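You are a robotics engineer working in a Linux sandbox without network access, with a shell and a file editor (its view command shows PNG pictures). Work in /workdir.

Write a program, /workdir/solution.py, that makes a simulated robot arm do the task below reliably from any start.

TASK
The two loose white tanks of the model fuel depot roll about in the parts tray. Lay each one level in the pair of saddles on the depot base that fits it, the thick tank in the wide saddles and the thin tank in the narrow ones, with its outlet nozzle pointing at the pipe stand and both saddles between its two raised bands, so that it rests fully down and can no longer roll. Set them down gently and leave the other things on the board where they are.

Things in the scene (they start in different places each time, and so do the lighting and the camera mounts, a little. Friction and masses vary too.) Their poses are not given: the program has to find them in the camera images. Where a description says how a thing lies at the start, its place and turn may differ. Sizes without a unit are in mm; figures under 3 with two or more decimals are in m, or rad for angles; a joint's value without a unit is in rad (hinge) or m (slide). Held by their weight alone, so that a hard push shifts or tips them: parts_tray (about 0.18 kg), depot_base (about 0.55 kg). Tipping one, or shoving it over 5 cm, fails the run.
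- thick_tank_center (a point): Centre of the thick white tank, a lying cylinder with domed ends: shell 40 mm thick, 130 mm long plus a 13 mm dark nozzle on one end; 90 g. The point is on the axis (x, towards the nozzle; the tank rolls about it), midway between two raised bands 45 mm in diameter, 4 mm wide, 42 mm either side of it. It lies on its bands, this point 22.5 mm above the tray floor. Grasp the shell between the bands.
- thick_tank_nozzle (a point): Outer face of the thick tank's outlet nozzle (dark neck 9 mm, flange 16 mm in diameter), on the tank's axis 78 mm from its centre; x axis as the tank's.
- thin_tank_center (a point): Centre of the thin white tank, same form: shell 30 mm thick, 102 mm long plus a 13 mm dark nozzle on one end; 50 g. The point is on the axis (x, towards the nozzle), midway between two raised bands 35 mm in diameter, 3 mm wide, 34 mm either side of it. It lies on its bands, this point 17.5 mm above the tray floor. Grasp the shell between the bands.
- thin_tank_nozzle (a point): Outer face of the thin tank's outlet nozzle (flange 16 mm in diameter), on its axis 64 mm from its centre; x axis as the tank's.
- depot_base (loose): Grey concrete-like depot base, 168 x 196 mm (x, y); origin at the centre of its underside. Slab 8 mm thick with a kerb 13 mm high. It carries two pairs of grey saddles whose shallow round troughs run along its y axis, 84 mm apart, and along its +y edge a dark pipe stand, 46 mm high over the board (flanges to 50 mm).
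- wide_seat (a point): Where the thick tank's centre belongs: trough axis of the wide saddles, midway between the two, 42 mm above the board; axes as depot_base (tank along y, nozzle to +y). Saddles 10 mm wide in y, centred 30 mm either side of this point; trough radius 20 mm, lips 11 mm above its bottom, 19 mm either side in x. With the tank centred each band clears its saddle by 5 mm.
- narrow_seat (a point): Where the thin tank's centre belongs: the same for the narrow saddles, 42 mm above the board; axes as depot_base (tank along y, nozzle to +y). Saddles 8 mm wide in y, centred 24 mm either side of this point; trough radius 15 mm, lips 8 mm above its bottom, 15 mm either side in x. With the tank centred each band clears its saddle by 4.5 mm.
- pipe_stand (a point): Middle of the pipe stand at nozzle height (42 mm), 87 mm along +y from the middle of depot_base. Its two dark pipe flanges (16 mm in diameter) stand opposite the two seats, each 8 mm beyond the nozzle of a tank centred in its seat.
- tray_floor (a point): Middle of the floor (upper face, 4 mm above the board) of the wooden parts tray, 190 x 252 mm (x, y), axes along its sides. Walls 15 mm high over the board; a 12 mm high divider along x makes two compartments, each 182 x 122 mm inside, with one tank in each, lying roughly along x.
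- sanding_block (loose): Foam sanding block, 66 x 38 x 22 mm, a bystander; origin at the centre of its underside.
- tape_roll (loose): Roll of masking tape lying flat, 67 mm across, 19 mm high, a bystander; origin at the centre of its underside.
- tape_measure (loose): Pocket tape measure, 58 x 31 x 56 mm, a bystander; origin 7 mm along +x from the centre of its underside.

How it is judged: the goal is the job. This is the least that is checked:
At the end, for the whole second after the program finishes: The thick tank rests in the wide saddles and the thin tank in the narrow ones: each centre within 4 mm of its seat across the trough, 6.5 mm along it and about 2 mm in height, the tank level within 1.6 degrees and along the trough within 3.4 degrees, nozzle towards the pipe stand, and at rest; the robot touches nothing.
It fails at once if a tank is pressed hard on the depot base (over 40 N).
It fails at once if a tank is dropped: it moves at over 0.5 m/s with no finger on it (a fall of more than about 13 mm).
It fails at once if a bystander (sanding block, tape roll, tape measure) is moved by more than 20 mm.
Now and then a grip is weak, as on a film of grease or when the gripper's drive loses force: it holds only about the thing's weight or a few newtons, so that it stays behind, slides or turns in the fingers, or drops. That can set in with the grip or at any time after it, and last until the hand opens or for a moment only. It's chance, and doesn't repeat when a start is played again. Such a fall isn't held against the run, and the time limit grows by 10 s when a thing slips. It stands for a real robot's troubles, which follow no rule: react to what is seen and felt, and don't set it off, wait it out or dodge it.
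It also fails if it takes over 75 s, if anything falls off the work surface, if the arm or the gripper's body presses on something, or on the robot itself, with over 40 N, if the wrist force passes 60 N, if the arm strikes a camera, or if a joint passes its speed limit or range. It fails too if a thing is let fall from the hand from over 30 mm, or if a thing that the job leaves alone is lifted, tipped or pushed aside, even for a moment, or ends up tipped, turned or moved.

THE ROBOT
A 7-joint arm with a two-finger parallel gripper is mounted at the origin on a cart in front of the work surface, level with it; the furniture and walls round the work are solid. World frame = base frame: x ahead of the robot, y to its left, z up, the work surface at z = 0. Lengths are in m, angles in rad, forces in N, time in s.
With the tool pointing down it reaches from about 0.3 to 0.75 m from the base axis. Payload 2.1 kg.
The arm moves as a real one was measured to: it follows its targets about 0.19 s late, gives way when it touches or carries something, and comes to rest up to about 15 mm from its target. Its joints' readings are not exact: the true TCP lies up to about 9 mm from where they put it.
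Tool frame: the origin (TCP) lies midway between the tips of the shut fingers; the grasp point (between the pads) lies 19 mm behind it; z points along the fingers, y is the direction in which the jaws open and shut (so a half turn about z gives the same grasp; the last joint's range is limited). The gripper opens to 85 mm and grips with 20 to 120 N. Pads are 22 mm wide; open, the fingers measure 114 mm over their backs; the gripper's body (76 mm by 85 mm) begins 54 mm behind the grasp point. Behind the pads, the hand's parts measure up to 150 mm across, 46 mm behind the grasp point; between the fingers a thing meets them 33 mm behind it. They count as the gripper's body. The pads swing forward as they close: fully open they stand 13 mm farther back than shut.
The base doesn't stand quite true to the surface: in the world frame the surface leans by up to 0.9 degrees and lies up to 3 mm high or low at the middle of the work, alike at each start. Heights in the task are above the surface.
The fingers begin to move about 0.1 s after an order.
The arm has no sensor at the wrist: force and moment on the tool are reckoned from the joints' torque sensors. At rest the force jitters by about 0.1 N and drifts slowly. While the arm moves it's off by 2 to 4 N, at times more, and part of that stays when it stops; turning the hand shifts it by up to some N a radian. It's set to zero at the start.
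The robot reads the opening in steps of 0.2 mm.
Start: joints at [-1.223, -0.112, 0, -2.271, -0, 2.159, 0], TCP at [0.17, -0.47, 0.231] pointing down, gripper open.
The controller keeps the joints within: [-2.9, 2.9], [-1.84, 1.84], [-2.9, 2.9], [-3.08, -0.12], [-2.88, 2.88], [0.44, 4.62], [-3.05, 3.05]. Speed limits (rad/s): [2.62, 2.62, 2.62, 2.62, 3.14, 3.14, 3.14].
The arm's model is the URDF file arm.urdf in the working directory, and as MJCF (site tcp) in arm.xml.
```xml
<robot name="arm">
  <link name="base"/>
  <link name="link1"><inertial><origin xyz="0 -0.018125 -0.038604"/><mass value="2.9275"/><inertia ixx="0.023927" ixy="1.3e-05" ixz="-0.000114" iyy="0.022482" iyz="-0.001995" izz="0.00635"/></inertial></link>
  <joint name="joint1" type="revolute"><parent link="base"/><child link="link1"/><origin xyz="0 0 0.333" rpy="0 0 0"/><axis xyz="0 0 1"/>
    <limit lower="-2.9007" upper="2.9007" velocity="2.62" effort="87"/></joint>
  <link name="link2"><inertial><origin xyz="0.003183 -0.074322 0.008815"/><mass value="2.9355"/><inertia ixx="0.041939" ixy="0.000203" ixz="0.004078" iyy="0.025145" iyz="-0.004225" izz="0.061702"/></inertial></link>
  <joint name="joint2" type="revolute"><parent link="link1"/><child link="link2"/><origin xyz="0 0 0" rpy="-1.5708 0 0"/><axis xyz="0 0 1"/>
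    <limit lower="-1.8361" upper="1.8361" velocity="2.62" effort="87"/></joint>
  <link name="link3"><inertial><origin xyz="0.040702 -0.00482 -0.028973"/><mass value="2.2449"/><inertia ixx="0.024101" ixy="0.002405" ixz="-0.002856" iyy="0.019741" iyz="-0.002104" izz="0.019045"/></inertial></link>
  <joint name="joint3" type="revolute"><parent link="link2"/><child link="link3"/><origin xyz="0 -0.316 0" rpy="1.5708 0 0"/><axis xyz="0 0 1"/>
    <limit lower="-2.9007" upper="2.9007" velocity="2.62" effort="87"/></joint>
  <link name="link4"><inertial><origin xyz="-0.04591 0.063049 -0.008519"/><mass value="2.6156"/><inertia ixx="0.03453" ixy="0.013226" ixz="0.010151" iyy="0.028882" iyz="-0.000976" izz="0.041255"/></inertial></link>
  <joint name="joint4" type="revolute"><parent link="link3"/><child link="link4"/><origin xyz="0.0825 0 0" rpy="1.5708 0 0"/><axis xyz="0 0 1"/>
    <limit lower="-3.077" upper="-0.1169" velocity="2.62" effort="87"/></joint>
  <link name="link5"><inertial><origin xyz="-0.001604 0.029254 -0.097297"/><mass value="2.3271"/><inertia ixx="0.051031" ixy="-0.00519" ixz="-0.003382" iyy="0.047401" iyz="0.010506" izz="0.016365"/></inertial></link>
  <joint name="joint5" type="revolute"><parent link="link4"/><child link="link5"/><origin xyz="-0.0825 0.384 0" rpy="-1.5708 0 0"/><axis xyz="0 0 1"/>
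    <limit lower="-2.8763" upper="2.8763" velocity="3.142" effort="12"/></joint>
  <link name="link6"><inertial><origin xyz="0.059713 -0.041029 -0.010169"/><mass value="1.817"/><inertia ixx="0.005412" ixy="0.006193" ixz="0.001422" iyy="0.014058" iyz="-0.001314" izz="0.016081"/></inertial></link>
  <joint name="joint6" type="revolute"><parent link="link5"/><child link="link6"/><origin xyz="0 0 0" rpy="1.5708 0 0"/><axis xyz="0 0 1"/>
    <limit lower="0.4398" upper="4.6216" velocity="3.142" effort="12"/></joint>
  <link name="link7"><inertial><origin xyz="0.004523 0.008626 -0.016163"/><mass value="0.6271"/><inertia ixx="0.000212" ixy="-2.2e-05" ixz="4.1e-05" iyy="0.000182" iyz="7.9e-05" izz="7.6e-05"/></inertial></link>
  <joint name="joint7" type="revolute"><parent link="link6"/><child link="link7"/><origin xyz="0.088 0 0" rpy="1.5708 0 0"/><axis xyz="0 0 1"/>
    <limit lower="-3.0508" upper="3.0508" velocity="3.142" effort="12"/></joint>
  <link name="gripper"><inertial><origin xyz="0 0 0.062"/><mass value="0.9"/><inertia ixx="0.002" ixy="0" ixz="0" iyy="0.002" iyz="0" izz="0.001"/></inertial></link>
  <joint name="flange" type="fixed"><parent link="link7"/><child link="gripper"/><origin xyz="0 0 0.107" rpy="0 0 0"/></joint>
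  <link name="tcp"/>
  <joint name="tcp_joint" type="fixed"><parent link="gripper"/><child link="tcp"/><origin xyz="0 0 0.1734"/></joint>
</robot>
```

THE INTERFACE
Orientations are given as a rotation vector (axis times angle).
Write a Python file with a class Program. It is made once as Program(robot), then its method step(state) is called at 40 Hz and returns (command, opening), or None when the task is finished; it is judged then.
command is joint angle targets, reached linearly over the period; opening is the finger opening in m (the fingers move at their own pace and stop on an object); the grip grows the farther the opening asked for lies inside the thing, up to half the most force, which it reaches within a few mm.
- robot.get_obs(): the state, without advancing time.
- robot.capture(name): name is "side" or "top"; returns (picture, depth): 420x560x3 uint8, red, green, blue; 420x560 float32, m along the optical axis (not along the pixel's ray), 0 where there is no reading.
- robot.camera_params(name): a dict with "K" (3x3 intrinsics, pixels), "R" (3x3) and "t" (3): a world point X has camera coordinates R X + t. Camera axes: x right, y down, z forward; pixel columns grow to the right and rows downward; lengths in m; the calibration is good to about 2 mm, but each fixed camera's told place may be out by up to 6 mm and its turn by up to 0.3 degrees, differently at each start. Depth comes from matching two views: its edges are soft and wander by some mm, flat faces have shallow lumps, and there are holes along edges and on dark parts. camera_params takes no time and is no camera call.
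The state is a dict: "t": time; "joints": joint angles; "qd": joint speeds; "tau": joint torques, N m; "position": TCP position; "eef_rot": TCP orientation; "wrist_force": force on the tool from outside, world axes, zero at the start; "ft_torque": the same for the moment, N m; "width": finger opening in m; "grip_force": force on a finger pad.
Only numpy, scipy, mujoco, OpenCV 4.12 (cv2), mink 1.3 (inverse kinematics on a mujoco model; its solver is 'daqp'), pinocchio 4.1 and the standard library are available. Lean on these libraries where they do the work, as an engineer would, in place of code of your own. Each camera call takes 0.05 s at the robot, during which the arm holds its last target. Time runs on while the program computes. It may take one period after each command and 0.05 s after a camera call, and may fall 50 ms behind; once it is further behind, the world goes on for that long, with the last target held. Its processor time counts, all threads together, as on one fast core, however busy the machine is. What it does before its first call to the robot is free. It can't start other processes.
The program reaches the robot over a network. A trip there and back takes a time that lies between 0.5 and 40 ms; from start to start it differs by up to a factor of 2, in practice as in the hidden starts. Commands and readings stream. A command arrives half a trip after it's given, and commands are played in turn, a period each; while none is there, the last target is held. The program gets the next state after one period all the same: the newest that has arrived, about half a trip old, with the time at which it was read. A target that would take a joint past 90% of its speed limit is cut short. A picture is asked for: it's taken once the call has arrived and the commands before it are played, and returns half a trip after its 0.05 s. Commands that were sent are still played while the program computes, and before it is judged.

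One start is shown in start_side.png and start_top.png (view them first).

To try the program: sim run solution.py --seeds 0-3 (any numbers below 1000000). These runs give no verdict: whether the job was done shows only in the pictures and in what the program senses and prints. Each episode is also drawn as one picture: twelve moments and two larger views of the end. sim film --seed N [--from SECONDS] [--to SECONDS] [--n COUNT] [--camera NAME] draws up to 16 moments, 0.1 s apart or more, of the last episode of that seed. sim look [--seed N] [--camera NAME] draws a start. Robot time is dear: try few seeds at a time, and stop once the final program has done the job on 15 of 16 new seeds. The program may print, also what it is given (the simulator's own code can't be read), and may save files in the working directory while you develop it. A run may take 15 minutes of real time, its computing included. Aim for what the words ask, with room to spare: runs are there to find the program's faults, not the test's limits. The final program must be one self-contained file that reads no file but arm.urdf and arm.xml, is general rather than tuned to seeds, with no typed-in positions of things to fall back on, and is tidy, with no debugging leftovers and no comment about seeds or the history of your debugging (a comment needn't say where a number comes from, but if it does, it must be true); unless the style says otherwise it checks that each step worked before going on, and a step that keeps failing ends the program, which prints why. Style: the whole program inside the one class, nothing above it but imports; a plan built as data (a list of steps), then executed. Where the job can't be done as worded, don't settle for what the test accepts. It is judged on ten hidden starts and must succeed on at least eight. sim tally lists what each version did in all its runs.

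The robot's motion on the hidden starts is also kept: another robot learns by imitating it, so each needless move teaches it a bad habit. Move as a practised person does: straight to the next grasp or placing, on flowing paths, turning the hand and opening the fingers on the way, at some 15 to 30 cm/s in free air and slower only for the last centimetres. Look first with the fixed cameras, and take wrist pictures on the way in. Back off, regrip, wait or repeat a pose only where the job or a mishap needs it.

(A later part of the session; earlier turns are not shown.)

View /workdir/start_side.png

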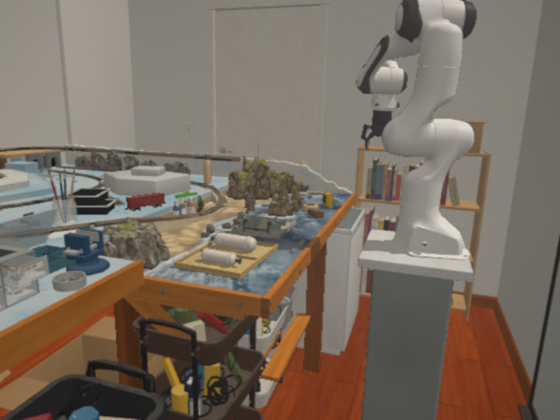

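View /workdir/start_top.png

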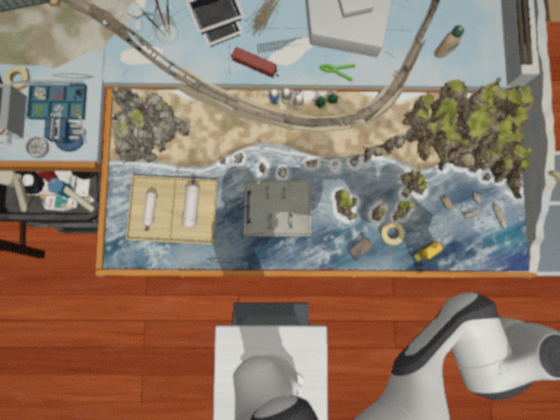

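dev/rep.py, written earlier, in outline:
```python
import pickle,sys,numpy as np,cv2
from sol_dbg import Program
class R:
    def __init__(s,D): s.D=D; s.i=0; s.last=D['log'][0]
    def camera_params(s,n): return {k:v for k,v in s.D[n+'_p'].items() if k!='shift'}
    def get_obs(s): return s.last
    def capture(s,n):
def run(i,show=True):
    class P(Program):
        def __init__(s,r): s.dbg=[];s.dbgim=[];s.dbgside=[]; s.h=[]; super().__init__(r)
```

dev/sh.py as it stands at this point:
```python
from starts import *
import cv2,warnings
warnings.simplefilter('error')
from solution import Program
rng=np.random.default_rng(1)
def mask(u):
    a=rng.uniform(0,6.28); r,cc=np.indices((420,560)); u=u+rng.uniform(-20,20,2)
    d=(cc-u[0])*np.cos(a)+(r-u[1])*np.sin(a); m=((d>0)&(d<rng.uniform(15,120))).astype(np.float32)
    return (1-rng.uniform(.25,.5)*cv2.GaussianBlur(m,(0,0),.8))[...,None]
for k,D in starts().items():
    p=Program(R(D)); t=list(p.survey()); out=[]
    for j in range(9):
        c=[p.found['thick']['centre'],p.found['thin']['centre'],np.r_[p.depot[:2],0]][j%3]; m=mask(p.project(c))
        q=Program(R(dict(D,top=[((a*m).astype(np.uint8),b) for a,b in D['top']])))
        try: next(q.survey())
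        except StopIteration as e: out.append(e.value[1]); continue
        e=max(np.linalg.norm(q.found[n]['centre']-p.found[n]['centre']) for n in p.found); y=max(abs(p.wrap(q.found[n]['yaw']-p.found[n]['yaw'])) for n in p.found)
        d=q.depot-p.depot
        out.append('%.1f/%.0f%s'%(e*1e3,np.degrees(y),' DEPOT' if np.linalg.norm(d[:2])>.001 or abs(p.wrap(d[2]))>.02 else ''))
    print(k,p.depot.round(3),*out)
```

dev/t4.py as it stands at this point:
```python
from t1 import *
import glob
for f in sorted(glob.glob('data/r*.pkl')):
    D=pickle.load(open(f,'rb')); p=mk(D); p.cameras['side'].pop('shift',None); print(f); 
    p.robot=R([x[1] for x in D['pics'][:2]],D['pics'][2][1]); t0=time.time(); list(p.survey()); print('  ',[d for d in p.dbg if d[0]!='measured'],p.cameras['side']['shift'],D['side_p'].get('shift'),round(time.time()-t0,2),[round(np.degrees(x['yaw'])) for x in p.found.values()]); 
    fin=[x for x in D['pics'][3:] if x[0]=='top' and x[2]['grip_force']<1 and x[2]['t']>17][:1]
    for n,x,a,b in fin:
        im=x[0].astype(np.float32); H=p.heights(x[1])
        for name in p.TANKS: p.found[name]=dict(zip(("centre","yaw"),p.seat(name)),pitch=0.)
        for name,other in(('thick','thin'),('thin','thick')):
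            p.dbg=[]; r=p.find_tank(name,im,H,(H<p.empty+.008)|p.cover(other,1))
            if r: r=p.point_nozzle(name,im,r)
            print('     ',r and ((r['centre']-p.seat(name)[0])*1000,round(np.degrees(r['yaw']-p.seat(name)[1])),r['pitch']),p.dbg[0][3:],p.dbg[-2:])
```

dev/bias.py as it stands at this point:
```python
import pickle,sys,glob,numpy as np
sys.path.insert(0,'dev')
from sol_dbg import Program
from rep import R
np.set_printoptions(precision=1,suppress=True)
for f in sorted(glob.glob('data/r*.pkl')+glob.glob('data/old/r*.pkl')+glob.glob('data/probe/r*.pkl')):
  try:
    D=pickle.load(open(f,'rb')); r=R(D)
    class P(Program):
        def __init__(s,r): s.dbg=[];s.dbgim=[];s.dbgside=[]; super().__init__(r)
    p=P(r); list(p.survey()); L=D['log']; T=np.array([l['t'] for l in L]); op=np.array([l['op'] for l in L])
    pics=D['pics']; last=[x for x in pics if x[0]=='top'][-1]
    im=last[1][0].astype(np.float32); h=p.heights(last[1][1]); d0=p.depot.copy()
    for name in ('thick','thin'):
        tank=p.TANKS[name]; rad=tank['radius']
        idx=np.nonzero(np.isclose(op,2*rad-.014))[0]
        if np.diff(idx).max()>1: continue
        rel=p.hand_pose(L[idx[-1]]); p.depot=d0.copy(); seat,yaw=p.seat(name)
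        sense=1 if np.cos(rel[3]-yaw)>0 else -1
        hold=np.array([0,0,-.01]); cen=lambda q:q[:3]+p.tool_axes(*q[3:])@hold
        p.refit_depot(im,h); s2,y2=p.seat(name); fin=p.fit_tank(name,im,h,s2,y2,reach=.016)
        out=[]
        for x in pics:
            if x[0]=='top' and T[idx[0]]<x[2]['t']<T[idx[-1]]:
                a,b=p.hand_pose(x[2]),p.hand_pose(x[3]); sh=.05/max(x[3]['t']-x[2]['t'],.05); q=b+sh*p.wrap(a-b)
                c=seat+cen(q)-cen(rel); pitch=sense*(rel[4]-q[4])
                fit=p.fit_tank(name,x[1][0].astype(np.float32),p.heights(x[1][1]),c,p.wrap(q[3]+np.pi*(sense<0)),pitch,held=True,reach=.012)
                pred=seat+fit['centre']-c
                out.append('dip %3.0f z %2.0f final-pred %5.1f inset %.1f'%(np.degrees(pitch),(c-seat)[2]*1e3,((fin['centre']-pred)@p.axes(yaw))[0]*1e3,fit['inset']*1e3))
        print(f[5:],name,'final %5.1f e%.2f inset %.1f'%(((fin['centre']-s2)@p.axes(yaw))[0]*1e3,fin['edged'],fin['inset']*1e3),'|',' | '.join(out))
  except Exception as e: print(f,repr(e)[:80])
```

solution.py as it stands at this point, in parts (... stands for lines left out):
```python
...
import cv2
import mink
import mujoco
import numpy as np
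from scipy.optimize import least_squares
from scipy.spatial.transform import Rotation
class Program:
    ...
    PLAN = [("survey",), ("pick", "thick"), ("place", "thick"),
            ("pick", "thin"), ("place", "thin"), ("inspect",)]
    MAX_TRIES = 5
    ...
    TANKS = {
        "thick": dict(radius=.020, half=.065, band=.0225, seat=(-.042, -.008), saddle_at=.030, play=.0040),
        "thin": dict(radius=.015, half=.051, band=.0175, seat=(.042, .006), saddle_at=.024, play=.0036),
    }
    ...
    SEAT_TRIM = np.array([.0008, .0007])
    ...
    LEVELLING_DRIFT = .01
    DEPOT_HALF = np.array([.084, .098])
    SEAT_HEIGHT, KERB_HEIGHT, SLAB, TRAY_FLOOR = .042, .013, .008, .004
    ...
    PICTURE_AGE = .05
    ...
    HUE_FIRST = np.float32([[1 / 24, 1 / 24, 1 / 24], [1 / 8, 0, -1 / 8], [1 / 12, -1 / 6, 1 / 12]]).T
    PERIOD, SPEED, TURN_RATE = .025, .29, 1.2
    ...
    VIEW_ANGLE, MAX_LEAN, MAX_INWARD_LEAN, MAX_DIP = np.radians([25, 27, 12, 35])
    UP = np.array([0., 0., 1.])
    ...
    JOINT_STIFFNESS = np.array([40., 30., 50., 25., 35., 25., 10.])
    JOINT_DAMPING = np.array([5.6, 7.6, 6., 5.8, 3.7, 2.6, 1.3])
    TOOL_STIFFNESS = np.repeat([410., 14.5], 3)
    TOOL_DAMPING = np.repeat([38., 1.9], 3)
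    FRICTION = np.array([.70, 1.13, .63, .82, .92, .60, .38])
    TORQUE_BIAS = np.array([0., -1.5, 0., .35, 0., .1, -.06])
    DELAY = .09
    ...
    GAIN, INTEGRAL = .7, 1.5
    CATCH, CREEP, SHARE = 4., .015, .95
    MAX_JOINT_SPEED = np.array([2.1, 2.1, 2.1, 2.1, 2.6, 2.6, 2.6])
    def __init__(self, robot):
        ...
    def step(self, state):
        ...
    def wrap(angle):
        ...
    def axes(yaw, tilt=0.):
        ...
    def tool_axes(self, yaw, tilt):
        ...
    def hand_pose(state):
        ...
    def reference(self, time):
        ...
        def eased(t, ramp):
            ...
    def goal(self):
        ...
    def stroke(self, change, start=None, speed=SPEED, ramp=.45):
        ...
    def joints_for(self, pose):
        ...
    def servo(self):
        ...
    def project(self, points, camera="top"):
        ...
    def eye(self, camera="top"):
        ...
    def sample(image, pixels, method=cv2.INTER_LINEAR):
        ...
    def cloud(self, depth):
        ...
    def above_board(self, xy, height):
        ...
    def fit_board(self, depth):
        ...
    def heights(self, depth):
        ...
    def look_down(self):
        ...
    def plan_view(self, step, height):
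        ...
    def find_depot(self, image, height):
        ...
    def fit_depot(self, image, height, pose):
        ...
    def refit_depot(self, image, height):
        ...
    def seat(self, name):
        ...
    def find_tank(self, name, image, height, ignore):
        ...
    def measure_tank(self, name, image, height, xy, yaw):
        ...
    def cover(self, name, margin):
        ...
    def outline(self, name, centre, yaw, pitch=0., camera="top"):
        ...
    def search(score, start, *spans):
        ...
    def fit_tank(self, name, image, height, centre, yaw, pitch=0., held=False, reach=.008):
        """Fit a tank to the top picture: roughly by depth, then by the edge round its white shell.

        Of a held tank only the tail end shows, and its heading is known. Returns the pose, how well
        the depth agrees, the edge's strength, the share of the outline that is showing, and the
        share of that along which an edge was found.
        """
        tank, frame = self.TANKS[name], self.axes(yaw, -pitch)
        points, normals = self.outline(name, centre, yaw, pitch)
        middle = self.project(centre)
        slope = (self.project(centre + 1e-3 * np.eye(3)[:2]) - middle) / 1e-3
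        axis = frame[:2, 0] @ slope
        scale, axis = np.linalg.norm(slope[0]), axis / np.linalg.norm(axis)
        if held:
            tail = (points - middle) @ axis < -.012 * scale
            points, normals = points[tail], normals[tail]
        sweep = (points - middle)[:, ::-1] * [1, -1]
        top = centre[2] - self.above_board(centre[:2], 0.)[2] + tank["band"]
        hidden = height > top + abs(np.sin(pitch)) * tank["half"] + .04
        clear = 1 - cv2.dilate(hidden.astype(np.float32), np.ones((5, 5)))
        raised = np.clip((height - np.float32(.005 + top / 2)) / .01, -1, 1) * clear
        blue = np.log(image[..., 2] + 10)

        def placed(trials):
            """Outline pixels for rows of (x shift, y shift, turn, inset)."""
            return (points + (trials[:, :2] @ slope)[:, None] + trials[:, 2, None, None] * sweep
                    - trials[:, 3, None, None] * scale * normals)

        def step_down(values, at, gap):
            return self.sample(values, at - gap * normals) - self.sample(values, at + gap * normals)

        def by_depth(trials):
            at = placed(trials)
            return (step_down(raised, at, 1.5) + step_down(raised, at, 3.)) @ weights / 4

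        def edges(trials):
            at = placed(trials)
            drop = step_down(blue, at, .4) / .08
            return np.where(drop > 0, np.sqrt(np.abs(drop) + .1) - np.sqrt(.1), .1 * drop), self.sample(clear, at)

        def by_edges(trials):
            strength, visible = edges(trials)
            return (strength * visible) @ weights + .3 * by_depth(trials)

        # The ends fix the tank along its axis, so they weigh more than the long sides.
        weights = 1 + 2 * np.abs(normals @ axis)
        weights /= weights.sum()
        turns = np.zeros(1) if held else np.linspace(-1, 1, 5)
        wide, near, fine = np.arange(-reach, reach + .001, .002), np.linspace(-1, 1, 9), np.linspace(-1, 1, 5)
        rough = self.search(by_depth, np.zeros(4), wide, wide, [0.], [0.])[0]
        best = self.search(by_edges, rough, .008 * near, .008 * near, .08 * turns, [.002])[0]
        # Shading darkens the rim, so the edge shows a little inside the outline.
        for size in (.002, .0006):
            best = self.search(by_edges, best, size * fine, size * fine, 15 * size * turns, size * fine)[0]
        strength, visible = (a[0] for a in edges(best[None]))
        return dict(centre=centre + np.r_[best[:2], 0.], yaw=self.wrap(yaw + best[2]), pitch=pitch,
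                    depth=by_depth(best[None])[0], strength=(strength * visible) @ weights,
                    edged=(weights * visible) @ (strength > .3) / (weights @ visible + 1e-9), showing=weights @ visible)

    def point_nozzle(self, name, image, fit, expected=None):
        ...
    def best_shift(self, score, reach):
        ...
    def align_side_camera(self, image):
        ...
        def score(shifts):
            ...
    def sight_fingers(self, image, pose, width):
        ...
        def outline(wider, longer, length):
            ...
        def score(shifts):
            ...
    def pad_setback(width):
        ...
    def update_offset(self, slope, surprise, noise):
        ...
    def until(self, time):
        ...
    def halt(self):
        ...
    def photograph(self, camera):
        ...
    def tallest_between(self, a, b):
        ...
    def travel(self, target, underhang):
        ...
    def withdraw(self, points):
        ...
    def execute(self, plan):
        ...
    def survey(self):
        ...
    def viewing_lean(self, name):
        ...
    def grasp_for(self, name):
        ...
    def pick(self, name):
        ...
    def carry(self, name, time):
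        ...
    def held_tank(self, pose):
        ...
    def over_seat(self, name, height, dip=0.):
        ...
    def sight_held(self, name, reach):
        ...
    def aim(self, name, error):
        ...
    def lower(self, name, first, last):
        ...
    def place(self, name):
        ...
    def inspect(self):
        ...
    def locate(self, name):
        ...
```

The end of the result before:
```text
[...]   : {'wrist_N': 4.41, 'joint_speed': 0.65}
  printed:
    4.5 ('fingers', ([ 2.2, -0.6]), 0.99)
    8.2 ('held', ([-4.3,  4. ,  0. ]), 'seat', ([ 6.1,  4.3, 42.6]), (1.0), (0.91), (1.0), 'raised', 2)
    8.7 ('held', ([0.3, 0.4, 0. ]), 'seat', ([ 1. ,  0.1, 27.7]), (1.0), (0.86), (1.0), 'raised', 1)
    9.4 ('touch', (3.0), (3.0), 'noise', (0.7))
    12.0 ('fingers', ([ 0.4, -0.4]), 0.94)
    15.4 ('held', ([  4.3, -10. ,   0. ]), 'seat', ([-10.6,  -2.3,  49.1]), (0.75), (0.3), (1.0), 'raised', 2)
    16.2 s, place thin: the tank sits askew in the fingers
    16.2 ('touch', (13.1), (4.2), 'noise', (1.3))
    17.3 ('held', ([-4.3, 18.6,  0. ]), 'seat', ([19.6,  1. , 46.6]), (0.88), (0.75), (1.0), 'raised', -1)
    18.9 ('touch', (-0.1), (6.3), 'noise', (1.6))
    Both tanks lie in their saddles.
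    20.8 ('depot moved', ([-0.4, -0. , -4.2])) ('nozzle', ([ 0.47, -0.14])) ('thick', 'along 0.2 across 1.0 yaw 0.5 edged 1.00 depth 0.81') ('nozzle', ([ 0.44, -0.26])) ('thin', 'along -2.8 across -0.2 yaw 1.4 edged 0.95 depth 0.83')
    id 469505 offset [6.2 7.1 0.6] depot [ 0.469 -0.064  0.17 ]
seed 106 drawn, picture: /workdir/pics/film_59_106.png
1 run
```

```bash
cd /workdir && cat > dev/h1.py <<'E'
import sys,cv2,numpy as np
sys.path.insert(0,'dev')
from rep import *
p=run(sys.argv[1],False); D=p.robot.D; row=[];row2=[]
tops=[x for x in D['pics'] if x[0]=='top'][2:]
for (im,pts,vis,st),x in zip(p.h,tops):
    c=np.int32((pts.min(0)+pts.max(0))/2)-[35,24]; Z=7
    h=p.heights(x[1][1])
    for r,I in ((row,np.clip(im*1.3,0,255).astype(np.uint8)[...,::-1]),(row2,cv2.applyColorMap(np.clip(h*1800,0,255).astype(np.uint8),cv2.COLORMAP_JET))):
        t=cv2.resize(I[c[1]:c[1]+48,c[0]:c[0]+64],None,fx=Z,fy=Z,interpolation=cv2.INTER_NEAREST)
        for q in pts: cv2.circle(t,tuple(np.int32((q-c+.5)*Z)),1,(0,0,255),-1)
        r.append(t)
cv2.imwrite('pics/rep.png',np.vstack([np.hstack(row),np.hstack(row2)]))
E
python dev/h1.py 469505
```

View /workdir/pics/rep.png

```text
16.2 s, place thin: the tank sits askew in the fingers
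Both tanks lie in their saddles.
```

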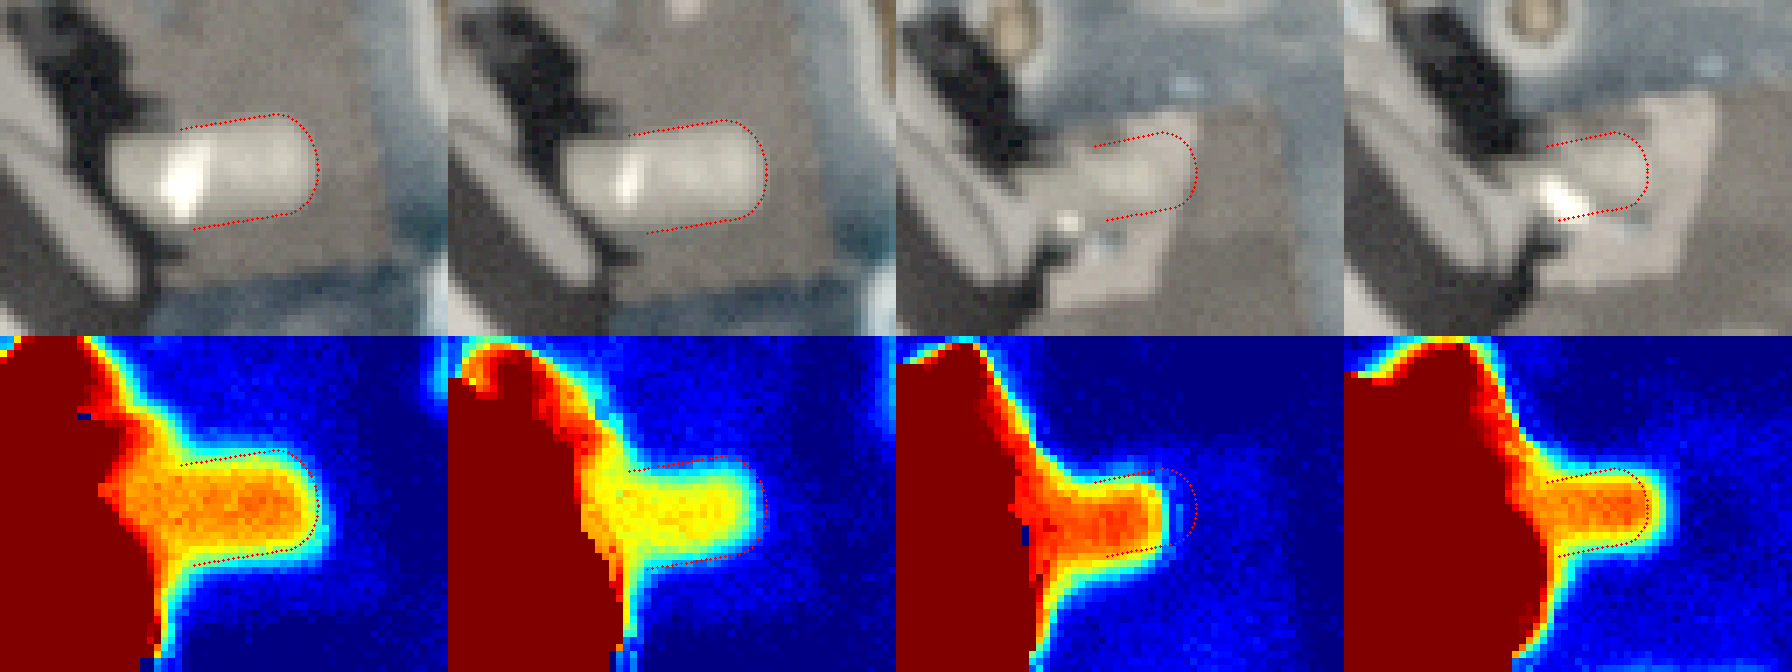

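```bash
cd /workdir && cat > dev/held.py <<'E'
import pickle,sys,glob,numpy as np,re
sys.path.insert(0,'dev')
from sol_dbg import Program
from rep import R
import os
if not os.path.exists('dev/held.pk'):
  out=[]
  for f in sorted(glob.glob('data/r*.pkl')+glob.glob('data/old/r*.pkl')+glob.glob('data/probe/r*.pkl')):
   try:
    D=pickle.load(open(f,'rb'))
    class P(Program):
        def __init__(s,r): s.dbg=[];s.dbgim=[];s.dbgside=[]; super().__init__(r)
    p=P(R(D)); list(p.survey()); L=D['log']; T=np.array([l['t'] for l in L]); op=np.array([l['op'] for l in L])
    for name in ('thick','thin'):
        idx=np.nonzero(np.isclose(op,2*p.TANKS[name]['radius']-.014))[0]
        for seg in np.split(idx,np.nonzero(np.diff(idx)>1)[0]+1):
            rel=p.hand_pose(L[seg[-1]]); seat,yaw=p.seat(name); sense=1 if np.cos(rel[3]-yaw)>0 else -1
            cen=lambda q:q[:3]+p.tool_axes(*q[3:])@[0,0,-.01]
            if np.linalg.norm(cen(rel)-seat)>.03: continue
            for x in D['pics']:
                if x[0]=='top' and T[seg[0]]<x[2]['t']<T[seg[-1]]:
                    a,b=p.hand_pose(x[2]),p.hand_pose(x[3]); q=b+.05/max(x[3]['t']-x[2]['t'],.05)*p.wrap(a-b)
                    out.append((f,D['top_p'],p.board,name,x[1][0].astype(np.float32),p.heights(x[1][1]),seat+cen(q)-cen(rel),p.wrap(q[3]+np.pi*(sense<0)),sense*(rel[4]-q[4])))
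   except Exception as e: print(f,repr(e)[:60])
  pickle.dump(out,open('dev/held.pk','wb'))
H=pickle.load(open('dev/held.pk','rb'))
src=open('dev/sol_dbg.py').read().replace("inset=best[3],","inset=best[3],dbest=by_depth(rough[None])[0],")
def make(s):
    g={}; exec(s,g); p=g['Program'].__new__(g['Program']); p.dbgim=[]; return p
old="return (strength * visible) @ weights + .3 * by_depth(trials)"
V=[src]+[src.replace(old,"agreed = by_depth(trials)\n            return (strength * visible) @ weights + .3 * agreed - %s * np.maximum(by_depth(rough[None])[0] - %s - agreed, 0)"%a) for a in ((1.5,.2),(2,.3))]+[src.replace(old,old.replace('.3','.7'))]
V=[make(s) for s in V]
for f,cam,board,name,im,h,c,yaw,pitch in H:
    o=[]
    for p in V:
        p.cameras={'top':cam}; p.board=board
        ft=p.fit_tank(name,im,h,c,yaw,pitch,held=True,reach=.028); e=(ft['centre']-c)@p.axes(yaw)*1e3
        o.append('%5.1f %4.1f e%.2f d%.2f'%(e[0],e[1],ft['edged'],ft['depth']))
    ft=V[0].fit_tank(name,im,h,c,yaw,pitch,held=True,reach=.028)
    same=len({x[:10] for x in o})==1
    print(f[-10:-4],name[:4],'rough',(ft['rough']@p.axes(yaw)[:2,:2]*1e3).round(),'db%.2f'%ft['dbest'],*(o[:1] if same else [' | '.join(o)]))
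E
python dev/held.py
```

```text
438331 thic rough [-1. -2.] db0.96   0.8  2.5 e1.00 d0.93 |   0.8  2.5 e1.00 d0.93 |   0.8  2.5 e1.00 d0.93 |   0.8  2.2 e1.00 d0.94
438331 thic rough [ 0. -6.] db0.92   0.7  1.6 e1.00 d0.76 |   0.7  1.6 e1.00 d0.76 |   0.7  1.6 e1.00 d0.76 |   1.4  0.4 e1.00 d0.82
438331 thin rough [ 0. -1.] db0.92   1.9  0.6 e1.00 d0.92 |   1.9  0.6 e1.00 d0.92 |   1.9  0.6 e1.00 d0.92 |   1.8  0.3 e1.00 d0.92
438331 thin rough [ 2. -5.] db0.85   2.7  0.2 e1.00 d0.65 |   2.7  0.1 e1.00 d0.65 |   2.7  0.2 e1.00 d0.65 |   2.6 -0.2 e1.00 d0.67
448725 thic rough [-5. -3.] db0.97   1.3  0.4 e1.00 d0.77 |   1.3  0.1 e1.00 d0.78 |   1.3  0.4 e1.00 d0.77 |  -0.0 -0.0 e1.00 d0.83
448725 thic rough [-0. -2.] db0.95   0.7  0.4 e1.00 d0.83 |   0.7  0.4 e1.00 d0.83 |   0.7  0.4 e1.00 d0.83 |   0.6  0.1 e1.00 d0.84
448725 thin rough [ 12. -10.] db0.00 -42.1 34.7 e0.00 d0.00
448725 thin rough [ 12. -10.] db0.00 -42.1 34.8 e0.00 d0.00
449083 thic rough [-3.  1.] db0.96   1.3  0.8 e1.00 d0.76 |   1.3  0.8 e1.00 d0.76 |   1.3  0.8 e1.00 d0.76 |   0.6  0.7 e1.00 d0.81
449083 thic rough [-2. -2.] db0.97   0.6  0.3 e1.00 d0.74 |  -0.3 -0.0 e1.00 d0.77 |   0.6  0.3 e1.00 d0.74 |  -0.0 -0.0 e1.00 d0.78
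449083 thin rough [ 11. -10.] db0.00 -40.5 36.6 e0.00 d0.00
449083 thin rough [ 11. -10.] db0.00 -40.4 36.7 e0.00 d0.00
452071 thic rough [ 0. -2.] db0.95   1.6 -0.1 e1.00 d0.91 |   1.6 -0.1 e1.00 d0.91 |   1.6 -0.1 e1.00 d0.91 |   1.4 -0.4 e1.00 d0.94
452071 thic rough [ 0. -2.] db0.98   1.6 -0.4 e1.00 d0.90 |   1.6 -0.4 e1.00 d0.90 |   1.6 -0.4 e1.00 d0.90 |   2.0 -0.8 e1.00 d0.93
452071 thin rough [-1.  0.] db0.92   3.4  1.5 e1.00 d0.85 |   3.4  1.5 e1.00 d0.85 |   3.4  1.5 e1.00 d0.85 |   3.8  1.1 e1.00 d0.88
454850 thic rough [ 0. -0.] db0.94   1.6  0.6 e1.00 d0.95
454850 thic rough [-1. -2.] db0.84   1.0 -0.1 e1.00 d0.85 |   1.0 -0.1 e1.00 d0.85 |   1.0 -0.1 e1.00 d0.85 |   0.4 -0.2 e1.00 d0.86
454850 thin rough [ 4. -6.] db0.97   1.4  0.2 e1.00 d0.70 |   1.8 -0.4 e1.00 d0.77 |   1.4  0.2 e1.00 d0.70 |   1.5 -1.1 e1.00 d0.84
454850 thin rough [ 5. -5.] db0.94   2.3  0.4 e1.00 d0.75 |   2.3  0.4 e1.00 d0.75 |   2.3  0.4 e1.00 d0.75 |   2.1 -0.4 e1.00 d0.81
455840 thic rough [-1. -1.] db0.98  -5.1 -1.6 e1.00 d0.89 |  -5.1 -1.6 e1.00 d0.89 |  -5.1 -1.6 e1.00 d0.89 |  -4.2 -1.8 e1.00 d0.91
455840 thic rough [2. 1.] db0.91  -3.6 -1.2 e1.00 d0.91 |  -3.6 -1.2 e1.00 d0.91 |  -3.6 -1.2 e1.00 d0.91 |  -3.6 -1.1 e1.00 d0.91
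455840 thic rough [1. 0.] db0.96  -4.4 -2.6 e1.00 d0.94 |  -4.4 -2.6 e1.00 d0.94 |  -4.4 -2.6 e1.00 d0.94 |  -4.2 -2.2 e1.00 d0.95
455840 thic rough [-2.  5.] db0.96  -2.2 -3.3 e1.00 d0.78 |  -2.2 -3.3 e1.00 d0.78 |  -2.2 -3.3 e1.00 d0.78 |  -3.1 -2.4 e1.00 d0.83
455840 thin rough [1. 2.] db0.97  -1.7  0.1 e1.00 d0.94 |  -1.7  0.1 e1.00 d0.94 |  -1.7  0.1 e1.00 d0.94 |  -1.1  0.6 e1.00 d0.95
461160 thic rough [-2.  1.] db0.89   9.5  1.9 e1.00 d0.82 |   9.5  1.9 e1.00 d0.82 |   9.5  1.9 e1.00 d0.82 |   9.6  1.9 e1.00 d0.82
461160 thic rough [-1.  1.] db0.89   8.6  1.8 e1.00 d0.80 |   8.6  1.8 e1.00 d0.80 |   8.6  1.8 e1.00 d0.80 |   7.8  2.1 e1.00 d0.83
461160 thic rough [ 0. -1.] db0.92  11.6  4.3 e1.00 d0.89 |  11.6  4.3 e1.00 d0.89 |  11.6  4.3 e1.00 d0.89 |  11.6  4.0 e1.00 d0.90
461160 thic rough [-1. -0.] db0.96  10.7  3.5 e1.00 d0.92 |  10.7  3.5 e1.00 d0.92 |  10.7  3.5 e1.00 d0.92 |  10.3  3.6 e1.00 d0.93
461160 thic rough [2. 0.] db0.95  15.7  6.0 e1.00 d0.92 |  15.7  6.0 e1.00 d0.92 |  15.7  6.0 e1.00 d0.92 |  15.8  6.0 e1.00 d0.92
461160 thic rough [-0. -2.] db0.98  16.1  5.7 e1.00 d0.94 |  16.1  5.7 e1.00 d0.94 |  16.1  5.7 e1.00 d0.94 |  16.4  5.8 e1.00 d0.94
461160 thin rough [-2. -1.] db0.97   1.7  3.2 e1.00 d0.74 |   2.7  3.0 e1.00 d0.78 |   1.7  3.2 e1.00 d0.74 |   2.0  2.6 e1.00 d0.78
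461160 thin rough [-3.  1.] db0.94   2.3  3.0 e1.00 d0.78 |   2.3  3.0 e1.00 d0.78 |   2.3  3.0 e1.00 d0.78 |   2.1  2.9 e1.00 d0.80
462806 thic rough [-2. -1.] db0.89   3.6  1.0 e1.00 d0.83 |   3.6  1.0 e1.00 d0.83 |   3.6  1.0 e1.00 d0.83 |   3.2  0.7 e1.00 d0.85
462806 thic rough [-2. -3.] db0.89   3.1  0.4 e1.00 d0.87 |   3.1  0.4 e1.00 d0.87 |   3.1  0.4 e1.00 d0.87 |   2.5  0.2 e1.00 d0.88
462806 thin rough [ 1. -0.] db0.90   2.9 -0.6 e1.00 d0.88
462806 thin rough [3. 0.] db0.88   3.1  0.3 e1.00 d0.87 |   3.1  0.3 e1.00 d0.87 |   3.1  0.3 e1.00 d0.87 |   3.4  0.3 e1.00 d0.87
471483 thic rough [4. 0.] db0.96   0.1  0.7 e1.00 d0.92 |   0.1  0.7 e1.00 d0.92 |   0.1  0.7 e1.00 d0.92 |   0.4  0.8 e1.00 d0.94
471483 thic rough [4. 2.] db0.92  -0.5  0.9 e1.00 d0.89 |  -0.5  0.9 e1.00 d0.89 |  -0.5  0.9 e1.00 d0.89 |   0.1  1.0 e1.00 d0.90
471483 thin rough [ 1. -2.] db0.98   1.1  1.0 e1.00 d0.90 |   1.1  1.0 e1.00 d0.90 |   1.1  1.0 e1.00 d0.90 |   1.7  0.4 e1.00 d0.93
471483 thin rough [ 1. -3.] db0.89  -0.1  0.7 e1.00 d0.84 |  -0.1  0.7 e1.00 d0.84 |  -0.1  0.7 e1.00 d0.84 |  -0.1  0.3 e1.00 d0.85
471489 thic rough [-4.  2.] db0.94   3.4 -0.3 e0.98 d0.77 |   3.4 -0.3 e0.98 d0.77 |   3.4 -0.3 e0.98 d0.77 |   5.7  2.2 e0.98 d0.84
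471489 thic rough [-2.  0.] db0.93   3.5  0.0 e0.98 d0.74 |   3.5  0.0 e0.98 d0.74 |   3.5  0.0 e0.98 d0.74 |   2.4  0.1 e0.98 d0.84
471489 thic rough [2. 3.] db0.98   2.0 -2.6 e0.98 d0.78 |   2.9 -2.0 e0.97 d0.81 |   2.0 -2.6 e0.98 d0.78 |   4.2 -0.5 e0.93 d0.88
471489 thic rough [ 3. -0.] db0.89   2.9 -0.7 e1.00 d0.93 |   2.9 -0.7 e1.00 d0.93 |   2.9 -0.7 e1.00 d0.93 |   2.8 -0.4 e1.00 d0.93
471489 thic rough [0. 1.] db0.98   2.0 -2.9 e1.00 d0.76 |   2.0 -2.9 e0.95 d0.80 |   2.0 -2.9 e1.00 d0.76 |   1.6 -2.7 e0.95 d0.82
471489 thic rough [-1. -1.] db0.94   2.9 -0.7 e1.00 d0.87 |   2.9 -0.7 e1.00 d0.87 |   2.9 -0.7 e1.00 d0.87 |   2.6 -0.8 e1.00 d0.88
471489 thin rough [3. 4.] db0.97   2.8 -0.7 e0.96 d0.87 |   2.8 -0.7 e0.96 d0.87 |   2.8 -0.7 e0.96 d0.87 |   2.5 -0.5 e0.94 d0.88
475472 thic rough [-4.  2.] db0.92   1.8  1.6 e1.00 d0.80 |   1.8  1.6 e1.00 d0.80 |   1.8  1.6 e1.00 d0.80 |   2.1  1.6 e1.00 d0.81
475472 thic rough [ 0. -0.] db0.83   1.8  2.2 e1.00 d0.80 |   1.8  2.2 e1.00 d0.80 |   1.8  2.2 e1.00 d0.80 |   2.8  1.3 e1.00 d0.82
475472 thin rough [-4. -0.] db0.96  16.3 -0.3 e1.00 d0.81 |  16.3 -0.3 e1.00 d0.81 |  16.3 -0.3 e1.00 d0.81 |  14.3 -0.2 e1.00 d0.90
475472 thin rough [-3.  1.] db0.95  13.4  0.5 e1.00 d0.86 |  13.4  0.5 e1.00 d0.86 |  13.4  0.5 e1.00 d0.86 |  13.6  0.4 e1.00 d0.87
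475472 thin rough [-4.  2.] db0.93  24.6  2.8 e1.00 d0.77 |  24.6  2.8 e1.00 d0.77 |  24.6  2.8 e1.00 d0.77 |  24.5  3.1 e1.00 d0.80
475472 thin rough [-1. -1.] db0.97  23.7  3.5 e1.00 d0.93 |  23.7  3.5 e1.00 d0.93 |  23.7  3.5 e1.00 d0.93 |  23.2  3.3 e1.00 d0.93
455840 thic rough [-4.  2.] db0.97  -2.4 -0.3 e1.00 d0.77 |  -2.7 -0.3 e1.00 d0.79 |  -2.4 -0.3 e1.00 d0.77 |  -4.1  0.5 e0.97 d0.94
455840 thic rough [-4.  2.] db0.95  -0.3 -0.0 e1.00 d0.86 |  -0.3 -0.0 e1.00 d0.86 |  -0.3 -0.0 e1.00 d0.86 |  -1.4  0.2 e1.00 d0.89
455840 thic rough [-2.  3.] db0.99   7.7 -0.3 e1.00 d0.92 |   7.7 -0.3 e1.00 d0.92 |   7.7 -0.3 e1.00 d0.92 |   7.3  0.2 e1.00 d0.95
455840 thic rough [-3.  1.] db0.99   8.5  0.1 e1.00 d0.94 |   8.5  0.1 e1.00 d0.94 |   8.5  0.1 e1.00 d0.94 |   8.7  0.1 e1.00 d0.94
455840 thin rough [0. 2.] db0.98   3.5 -1.3 e1.00 d0.97 |   3.5 -1.3 e1.00 d0.97 |   3.5 -1.3 e1.00 d0.97 |   3.4 -1.0 e1.00 d0.98
459563 thic rough [-6. -1.] db0.95  -2.4  1.9 e1.00 d0.58 |  -1.5  1.5 e1.00 d0.66 |  -1.8  1.5 e1.00 d0.65 |  -1.4  1.5 e1.00 d0.62
459563 thic rough [-5.  1.] db0.97  -1.1  1.8 e1.00 d0.72 |  -1.4  1.5 e1.00 d0.77 |  -1.1  1.8 e1.00 d0.72 |  -2.1  2.0 e1.00 d0.78
459563 thin rough [-3. -2.] db0.94  -1.6  0.2 e1.00 d0.85 |  -1.6  0.2 e1.00 d0.85 |  -1.6  0.2 e1.00 d0.85 |  -2.4  0.0 e1.00 d0.89
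459563 thin rough [-3. -1.] db0.93  -1.7 -0.8 e1.00 d0.88
471489 thic rough [-5.  1.] db0.96  -1.6 -0.7 e0.99 d0.56 |  -1.0  1.5 e0.97 d0.77 |  -1.4 -1.3 e0.95 d0.66 |  -1.4 -1.3 e0.95 d0.66
471489 thic rough [-0.  2.] db0.90  -2.3 -0.2 e0.99 d0.84 |  -2.3 -0.2 e0.99 d0.84 |  -2.3 -0.2 e0.99 d0.84 |  -2.4  0.2 e0.98 d0.88
471489 thin rough [2. 3.] db0.96  -2.2 -2.5 e1.00 d0.89 |  -2.2 -2.5 e1.00 d0.89 |  -2.2 -2.5 e1.00 d0.89 |  -1.9 -2.4 e0.99 d0.89
471489 thin rough [1. 2.] db0.97  -8.2  0.0 e0.99 d0.85 |  -8.2  0.0 e0.99 d0.85 |  -8.2  0.0 e0.99 d0.85 |  -8.1  0.5 e0.99 d0.88
471489 thin rough [2. 0.] db0.95  -7.9  0.1 e0.96 d0.93 |  -7.9  0.1 e0.96 d0.93 |  -7.9  0.1 e0.96 d0.93 |  -7.7  0.2 e0.95 d0.94
475472 thic rough [-0.  3.] db0.86  -1.4  0.8 e1.00 d0.73 |  -1.4  0.8 e1.00 d0.73 |  -1.4  0.8 e1.00 d0.73 |  -0.7  1.0 e1.00 d0.79
475472 thic rough [ 2. -2.] db0.80  -1.7  0.1 e1.00 d0.73 |  -1.7  0.1 e1.00 d0.73 |  -1.7  0.1 e1.00 d0.73 |  -0.4  0.0 e1.00 d0.73
475472 thin rough [-1.  1.] db0.94   0.6 -1.4 e1.00 d0.94 |   0.6 -1.4 e1.00 d0.94 |   0.6 -1.4 e1.00 d0.94 |   0.5 -1.3 e1.00 d0.94
475472 thin rough [-2. -0.] db0.96   0.2 -1.7 e1.00 d0.95
438331 thic rough [-3. -4.] db0.96   0.1  0.3 e1.00 d0.84 |   0.1  0.3 e1.00 d0.84 |   0.1  0.3 e1.00 d0.84 |  -0.4 -0.5 e1.00 d0.90
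438331 thic rough [-1. -3.] db0.94   0.9  0.8 e1.00 d0.86 |   0.9  0.8 e1.00 d0.86 |   0.9  0.8 e1.00 d0.86 |   0.1  0.3 e1.00 d0.89
438331 thin rough [-3. -2.] db0.81   0.4  0.2 e1.00 d0.75 |   0.4  0.2 e1.00 d0.75 |   0.4  0.2 e1.00 d0.75 |  -0.1 -0.3 e1.00 d0.76
438331 thin rough [-3. -5.] db0.85  -0.5 -0.2 e1.00 d0.72 |  -0.5 -0.2 e1.00 d0.72 |  -0.5 -0.2 e1.00 d0.72 |  -1.1 -0.5 e1.00 d0.73
438331 thin rough [-3. -1.] db0.93  14.1 -2.8 e1.00 d0.88 |  14.1 -2.8 e1.00 d0.88 |  14.1 -2.8 e1.00 d0.88 |  14.4 -2.8 e1.00 d0.92
438331 thin rough [-4. -1.] db0.92  15.2 -2.7 e1.00 d0.88 |  15.2 -2.7 e1.00 d0.88 |  15.2 -2.7 e1.00 d0.88 |  14.5 -2.6 e1.00 d0.90
449083 thic rough [-5. -1.] db0.94   3.3  0.9 e0.99 d0.61 |   2.0  0.7 e0.94 d0.75 |   2.5  1.4 e0.99 d0.64 |   2.7  1.1 e0.98 d0.70
449083 thic rough [-4. -2.] db0.94   2.4  0.1 e0.95 d0.61 |   3.8 -1.1 e0.78 d0.73 |   1.3  0.4 e0.98 d0.65 |   2.3  0.1 e0.95 d0.64
449083 thin rough [-1. -2.] db0.95   0.7  0.3 e0.97 d0.82 |   0.7  0.3 e0.97 d0.82 |   0.7  0.3 e0.97 d0.82 |   1.6 -0.2 e0.96 d0.85
452071 thic rough [-1. -4.] db0.91  -5.8 -2.0 e1.00 d0.68 |  -4.9 -2.4 e0.95 d0.72 |  -5.8 -2.0 e1.00 d0.68 |  -5.1 -2.0 e1.00 d0.70
452071 thin rough [2. 0.] db0.84  -1.7 -0.5 e1.00 d0.84 |  -1.7 -0.5 e1.00 d0.84 |  -1.7 -0.5 e1.00 d0.84 |  -1.4 -0.3 e1.00 d0.85
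454850 thic rough [ 0. -3.] db0.93   0.3  0.8 e1.00 d0.87 |   0.3  0.8 e1.00 d0.87 |   0.3  0.8 e1.00 d0.87 |  -1.6 -0.3 e1.00 d0.92
454850 thic rough [-0. -2.] db0.87   0.3  0.5 e1.00 d0.86 |   0.3  0.5 e1.00 d0.86 |   0.3  0.5 e1.00 d0.86 |   0.3  0.4 e1.00 d0.86
454850 thin rough [-2. -8.] db0.96  -1.9  5.4 e1.00 d0.64 |  -4.7  3.9 e1.00 d0.76 |  -1.2  4.9 e1.00 d0.67 |  -4.6  3.6 e1.00 d0.78
454850 thin rough [ 5. -4.] db0.26 -35.4 27.4 e0.08 d0.30 | -35.4 27.4 e0.08 d0.30 | -35.4 27.4 e0.08 d0.30 | -35.5 28.0 e0.05 d0.30
454850 thin rough [ 2. -4.] db0.95   0.6  0.1 e1.00 d0.81 |   0.6  0.1 e1.00 d0.81 |   0.6  0.1 e1.00 d0.81 |   0.6 -0.2 e1.00 d0.83
454850 thin rough [ 4. -6.] db0.95   0.9  0.8 e1.00 d0.61 |   1.5 -0.8 e1.00 d0.75 |   0.6  0.4 e1.00 d0.65 |   1.0  0.2 e1.00 d0.66
458428 thic rough [-1.  2.] db0.95   1.0  0.5 e1.00 d0.94 |   1.0  0.5 e1.00 d0.94 |   1.0  0.5 e1.00 d0.94 |   0.5  0.7 e1.00 d0.94
458428 thic rough [ 2. -0.] db0.90  -0.3  0.3 e1.00 d0.91
458428 thin rough [-7.  1.] db0.96   0.6  0.4 e1.00 d0.67 |  -1.4  0.3 e1.00 d0.76 |   0.6  0.4 e1.00 d0.67 |   0.5  0.7 e1.00 d0.73
460078 thic rough [-4.  0.] db0.98   2.0 -0.0 e1.00 d0.89 |   2.0 -0.0 e1.00 d0.89 |   2.0 -0.0 e1.00 d0.89 |   1.4 -0.0 e1.00 d0.92
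460078 thic rough [0. 1.] db0.99   0.0  0.7 e1.00 d0.95 |   0.0  0.7 e1.00 d0.95 |   0.0  0.7 e1.00 d0.95 |  -0.3  0.4 e1.00 d0.97
460078 thin rough [-1.  1.] db0.93   1.0 -1.0 e1.00 d0.83 |   1.0 -1.0 e1.00 d0.83 |   1.0 -1.0 e1.00 d0.83 |   0.7 -0.7 e1.00 d0.85
461160 thic rough [ 2. -2.] db0.91  -0.1  0.6 e1.00 d0.88 |  -0.1  0.6 e1.00 d0.88 |  -0.1  0.6 e1.00 d0.88 |   0.6  0.7 e1.00 d0.89
461160 thic rough [-0. -0.] db0.92   0.3  0.4 e1.00 d0.91
461160 thin rough [-2. -2.] db0.97   2.4 -0.5 e1.00 d0.88 |   2.4 -0.5 e1.00 d0.88 |   2.4 -0.5 e1.00 d0.88 |   2.1 -0.8 e1.00 d0.91
461160 thin rough [-4. -3.] db0.91   2.1 -0.8 e1.00 d0.74 |   2.1 -0.8 e1.00 d0.74 |   2.1 -0.8 e1.00 d0.74 |   1.8 -1.1 e1.00 d0.76
462806 thic rough [-2. -0.] db0.91   0.1  0.7 e1.00 d0.87 |   0.1  0.7 e1.00 d0.87 |   0.1  0.7 e1.00 d0.87 |  -0.3  0.5 e1.00 d0.88
462806 thic rough [ 3. -1.] db0.88   0.4  0.6 e1.00 d0.87 |   0.4  0.6 e1.00 d0.87 |   0.4  0.6 e1.00 d0.87 |   0.8  0.5 e1.00 d0.88
462806 thin rough [2. 2.] db0.82  -0.1 -0.6 e1.00 d0.77 |  -0.1 -0.6 e1.00 d0.77 |  -0.1 -0.6 e1.00 d0.77 |  -0.1 -0.3 e1.00 d0.78
462806 thin rough [0. 2.] db0.85   0.0  0.0 e1.00 d0.78
462806 thin rough [0. 2.] db0.82   2.0 -0.0 e1.00 d0.78 |   2.0 -0.0 e1.00 d0.78 |   2.0 -0.0 e1.00 d0.78 |   2.5 -0.5 e1.00 d0.80
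469505 thic rough [-0.  0.] db0.91   0.3 -0.1 e1.00 d0.88 |   0.3 -0.1 e1.00 d0.88 |   0.3 -0.1 e1.00 d0.88 |   0.3  0.2 e1.00 d0.90
469505 thic rough [6. 1.] db0.89   0.6 -0.4 e1.00 d0.89
469505 thin rough [-1.  1.] db0.92  -1.1 -0.4 e0.74 d0.77 |  -0.7 -0.6 e0.74 d0.76 |  -1.1 -0.4 e0.74 d0.77 |  -0.8 -0.6 e0.65 d0.80
469505 thin rough [-7. -0.] db0.99   2.5 -1.0 e0.86 d0.79 |   0.6 -0.1 e0.80 d0.80 |   2.5 -1.0 e0.86 d0.79 |   0.2 -0.6 e0.81 d0.85
471483 thic rough [ 2. -1.] db0.98   0.5 -0.2 e1.00 d0.97 |   0.5 -0.2 e1.00 d0.97 |   0.5 -0.2 e1.00 d0.97 |   0.5 -0.3 e1.00 d0.97
471483 thic rough [ 3. -1.] db0.92  -0.1 -0.7 e1.00 d0.91 |  -0.1 -0.7 e1.00 d0.91 |  -0.1 -0.7 e1.00 d0.91 |   0.5 -0.9 e1.00 d0.91
471483 thin rough [-1. -1.] db0.99  -0.7 -1.5 e1.00 d0.98
471701 thic rough [-1. -2.] db0.89   1.6 -0.2 e1.00 d0.89 |   1.6 -0.2 e1.00 d0.89 |   1.6 -0.2 e1.00 d0.89 |   0.4  0.0 e1.00 d0.90
471701 thic rough [0. 1.] db0.93  -0.7  0.6 e1.00 d0.95
471701 thin rough [ 3. -8.] db0.95   1.7  0.1 e0.99 d0.50 |   0.2 -2.3 e0.94 d0.75 |   0.7 -1.3 e0.96 d0.65 |  -0.8 -3.1 e0.96 d0.79
471701 thin rough [ 6. -6.] db0.97  -1.7 -0.1 e0.97 d0.68 |  -0.2 -1.3 e0.97 d0.78 |  -1.7 -0.1 e0.97 d0.68 |   0.1 -1.7 e0.97 d0.81
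471701 thin rough [ 4. -3.] db0.95   0.7 -0.2 e0.96 d0.86 |   0.7 -0.2 e0.96 d0.86 |   0.7 -0.2 e0.96 d0.86 |   0.8 -0.9 e0.95 d0.90
471701 thin rough [ 4. -3.] db0.95   0.7 -0.3 e0.96 d0.88 |   0.7 -0.3 e0.96 d0.88 |   0.7 -0.3 e0.96 d0.88 |   1.4 -0.6 e0.95 d0.90
471701 thin rough [ 4. -4.] db0.92  -0.0 -0.0 e1.00 d0.75 |  -0.0 -0.0 e1.00 d0.75 |  -0.0 -0.0 e1.00 d0.75 |   1.8 -1.9 e0.98 d0.87
471701 thin rough [ 4. -3.] db0.96   0.4 -0.4 e0.93 d0.86 |   0.4 -0.4 e0.93 d0.86 |   0.4 -0.4 e0.93 d0.86 |   0.8 -1.2 e0.94 d0.90
```

```bash
cd /workdir && cp dev/sol_dbg.py dev/sol_prev.py && python - <<'E'
for f in ('solution.py','dev/sol_dbg.py'):
    s=open(f).read()
    def rep(a,b):
        global s
        assert s.count(a)==1,a
        s=s.replace(a,b)
    rep('''            strength, visible = edges(trials)
            return (strength * visible) @ weights + .3 * by_depth(trials)
''','''            """An edge that the depth clearly disowns is that of a patch of light or shade."""
            strength, visible = edges(trials)
            depth = by_depth(trials)
            return (strength * visible) @ weights + .3 * depth - 2 * np.maximum(best_depth - .35 - depth, 0)
''')
    rep("rough = self.search(by_depth, np.zeros(4), wide, wide, [0.], [0.])[0]","rough, best_depth = self.search(by_depth, np.zeros(4), wide, wide, [0.], [0.])")
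    open(f,'w').write(s)
E
cat > dev/held2.py <<'E'
import pickle,numpy as np
H=pickle.load(open('dev/held.pk','rb'))
def make(s):
    g={}; exec(open(s).read(),g); p=g['Program'].__new__(g['Program']); p.dbgim=[]; return p
for src in ('dev/sol_prev.py','solution.py'):
    p=make(src); rng=np.random.default_rng(0); bad=[]
    for f,cam,board,name,im,h,c,yaw,pitch in H:
        p.cameras={'top':cam}; p.board=board; E=[]
        for j in range(30 if '469505' in f else 6):
            ft=p.fit_tank(name,im,h,c+np.r_[rng.uniform(-.006,.006,2),rng.uniform(-.003,.003)],yaw,pitch,held=True,reach=.028); E.append(ft['centre'][:2]); p.dbgim.clear()
        d=np.linalg.norm(E-np.median(E,0),axis=1)
        if ft['edged']>.6 and d.max()>.003: bad.append((f[-10:-4],name,int((d>.003).sum()),float(round(d.max()*1e3,1))))
    print(src,bad)
E
python dev/held2.py; python dev/sh.py 2>/dev/null | cut -d']' -f2
```

```text
dev/sol_prev.py [('469505', 'thin', 10, 12.4)]
solution.py []
 0.0/0 0.3/1 0.4/1 0.4/0 0.7/1 0.7/2 0.0/0 0.3/0 0.0/0
 0.5/0 0.7/0 0.0/0 0.3/0 1.4/0 1.6/1 0.3/0 1.0/0 0.5/0
 0.4/0 0.0/0 0.4/0 0.0/0 0.3/0 0.0/0 0.4/0 0.0/0 0.8/1
 0.3/0 0.3/2 0.0/0 0.3/0 0.3/0 0.3/0 2.1/0 0.3/0 0.3/0
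 0.0/0 1.3/0 0.0/0 0.0/0 0.5/0 0.0/0 0.0/0 0.0/0 0.0/0
 0.3/0 1.7/1 0.3/0 0.4/1 1.7/0 0.0/0 0.0/0 0.0/0 0.4/0
 0.3/0 0.0/0 0.0/0 0.3/0 0.3/0 0.0/0 0.3/0 0.0/0 0.3/0
 0.3/0 0.3/1 0.0/0 0.1/0 0.7/0 0.4/0 0.4/0 0.4/0 0.0/0
 1.3/0 0.0/0 0.0/0 0.2/0 0.0/0 0.0/0 0.3/1 0.0/0 0.0/0
 2.4/2 0.4/2 0.0/0 0.4/0 0.0/0 0.3/1 0.0/0 0.0/0 0.0/0
 0.0/1 0.3/0 0.0/1 0.3/0 0.0/0 0.0/0 0.3/0 0.0/0 0.0/0
 0.0/0 0.4/0 0.0/0 0.3/0 0.3/0 0.0/0 0.3/0 0.0/0 0.0/0
 0.3/1 0.4/1 0.1/0 0.6/1 0.3/0 0.1/0 0.3/0 0.2/0 0.0/0
 1.0/0 0.4/1 0.0/0 0.0/0 0.3/1 0.0/0 0.3/1 0.8/1 0.0/0
 0.4/0 0.3/1 0.0/0 0.3/0 0.7/1 0.0/0 0.2/0 0.3/0 0.3/0
 0.2/0 0.1/1 0.4/0 0.7/0 0.3/0 0.0/0 0.3/1 0.5/0 0.4/0
```

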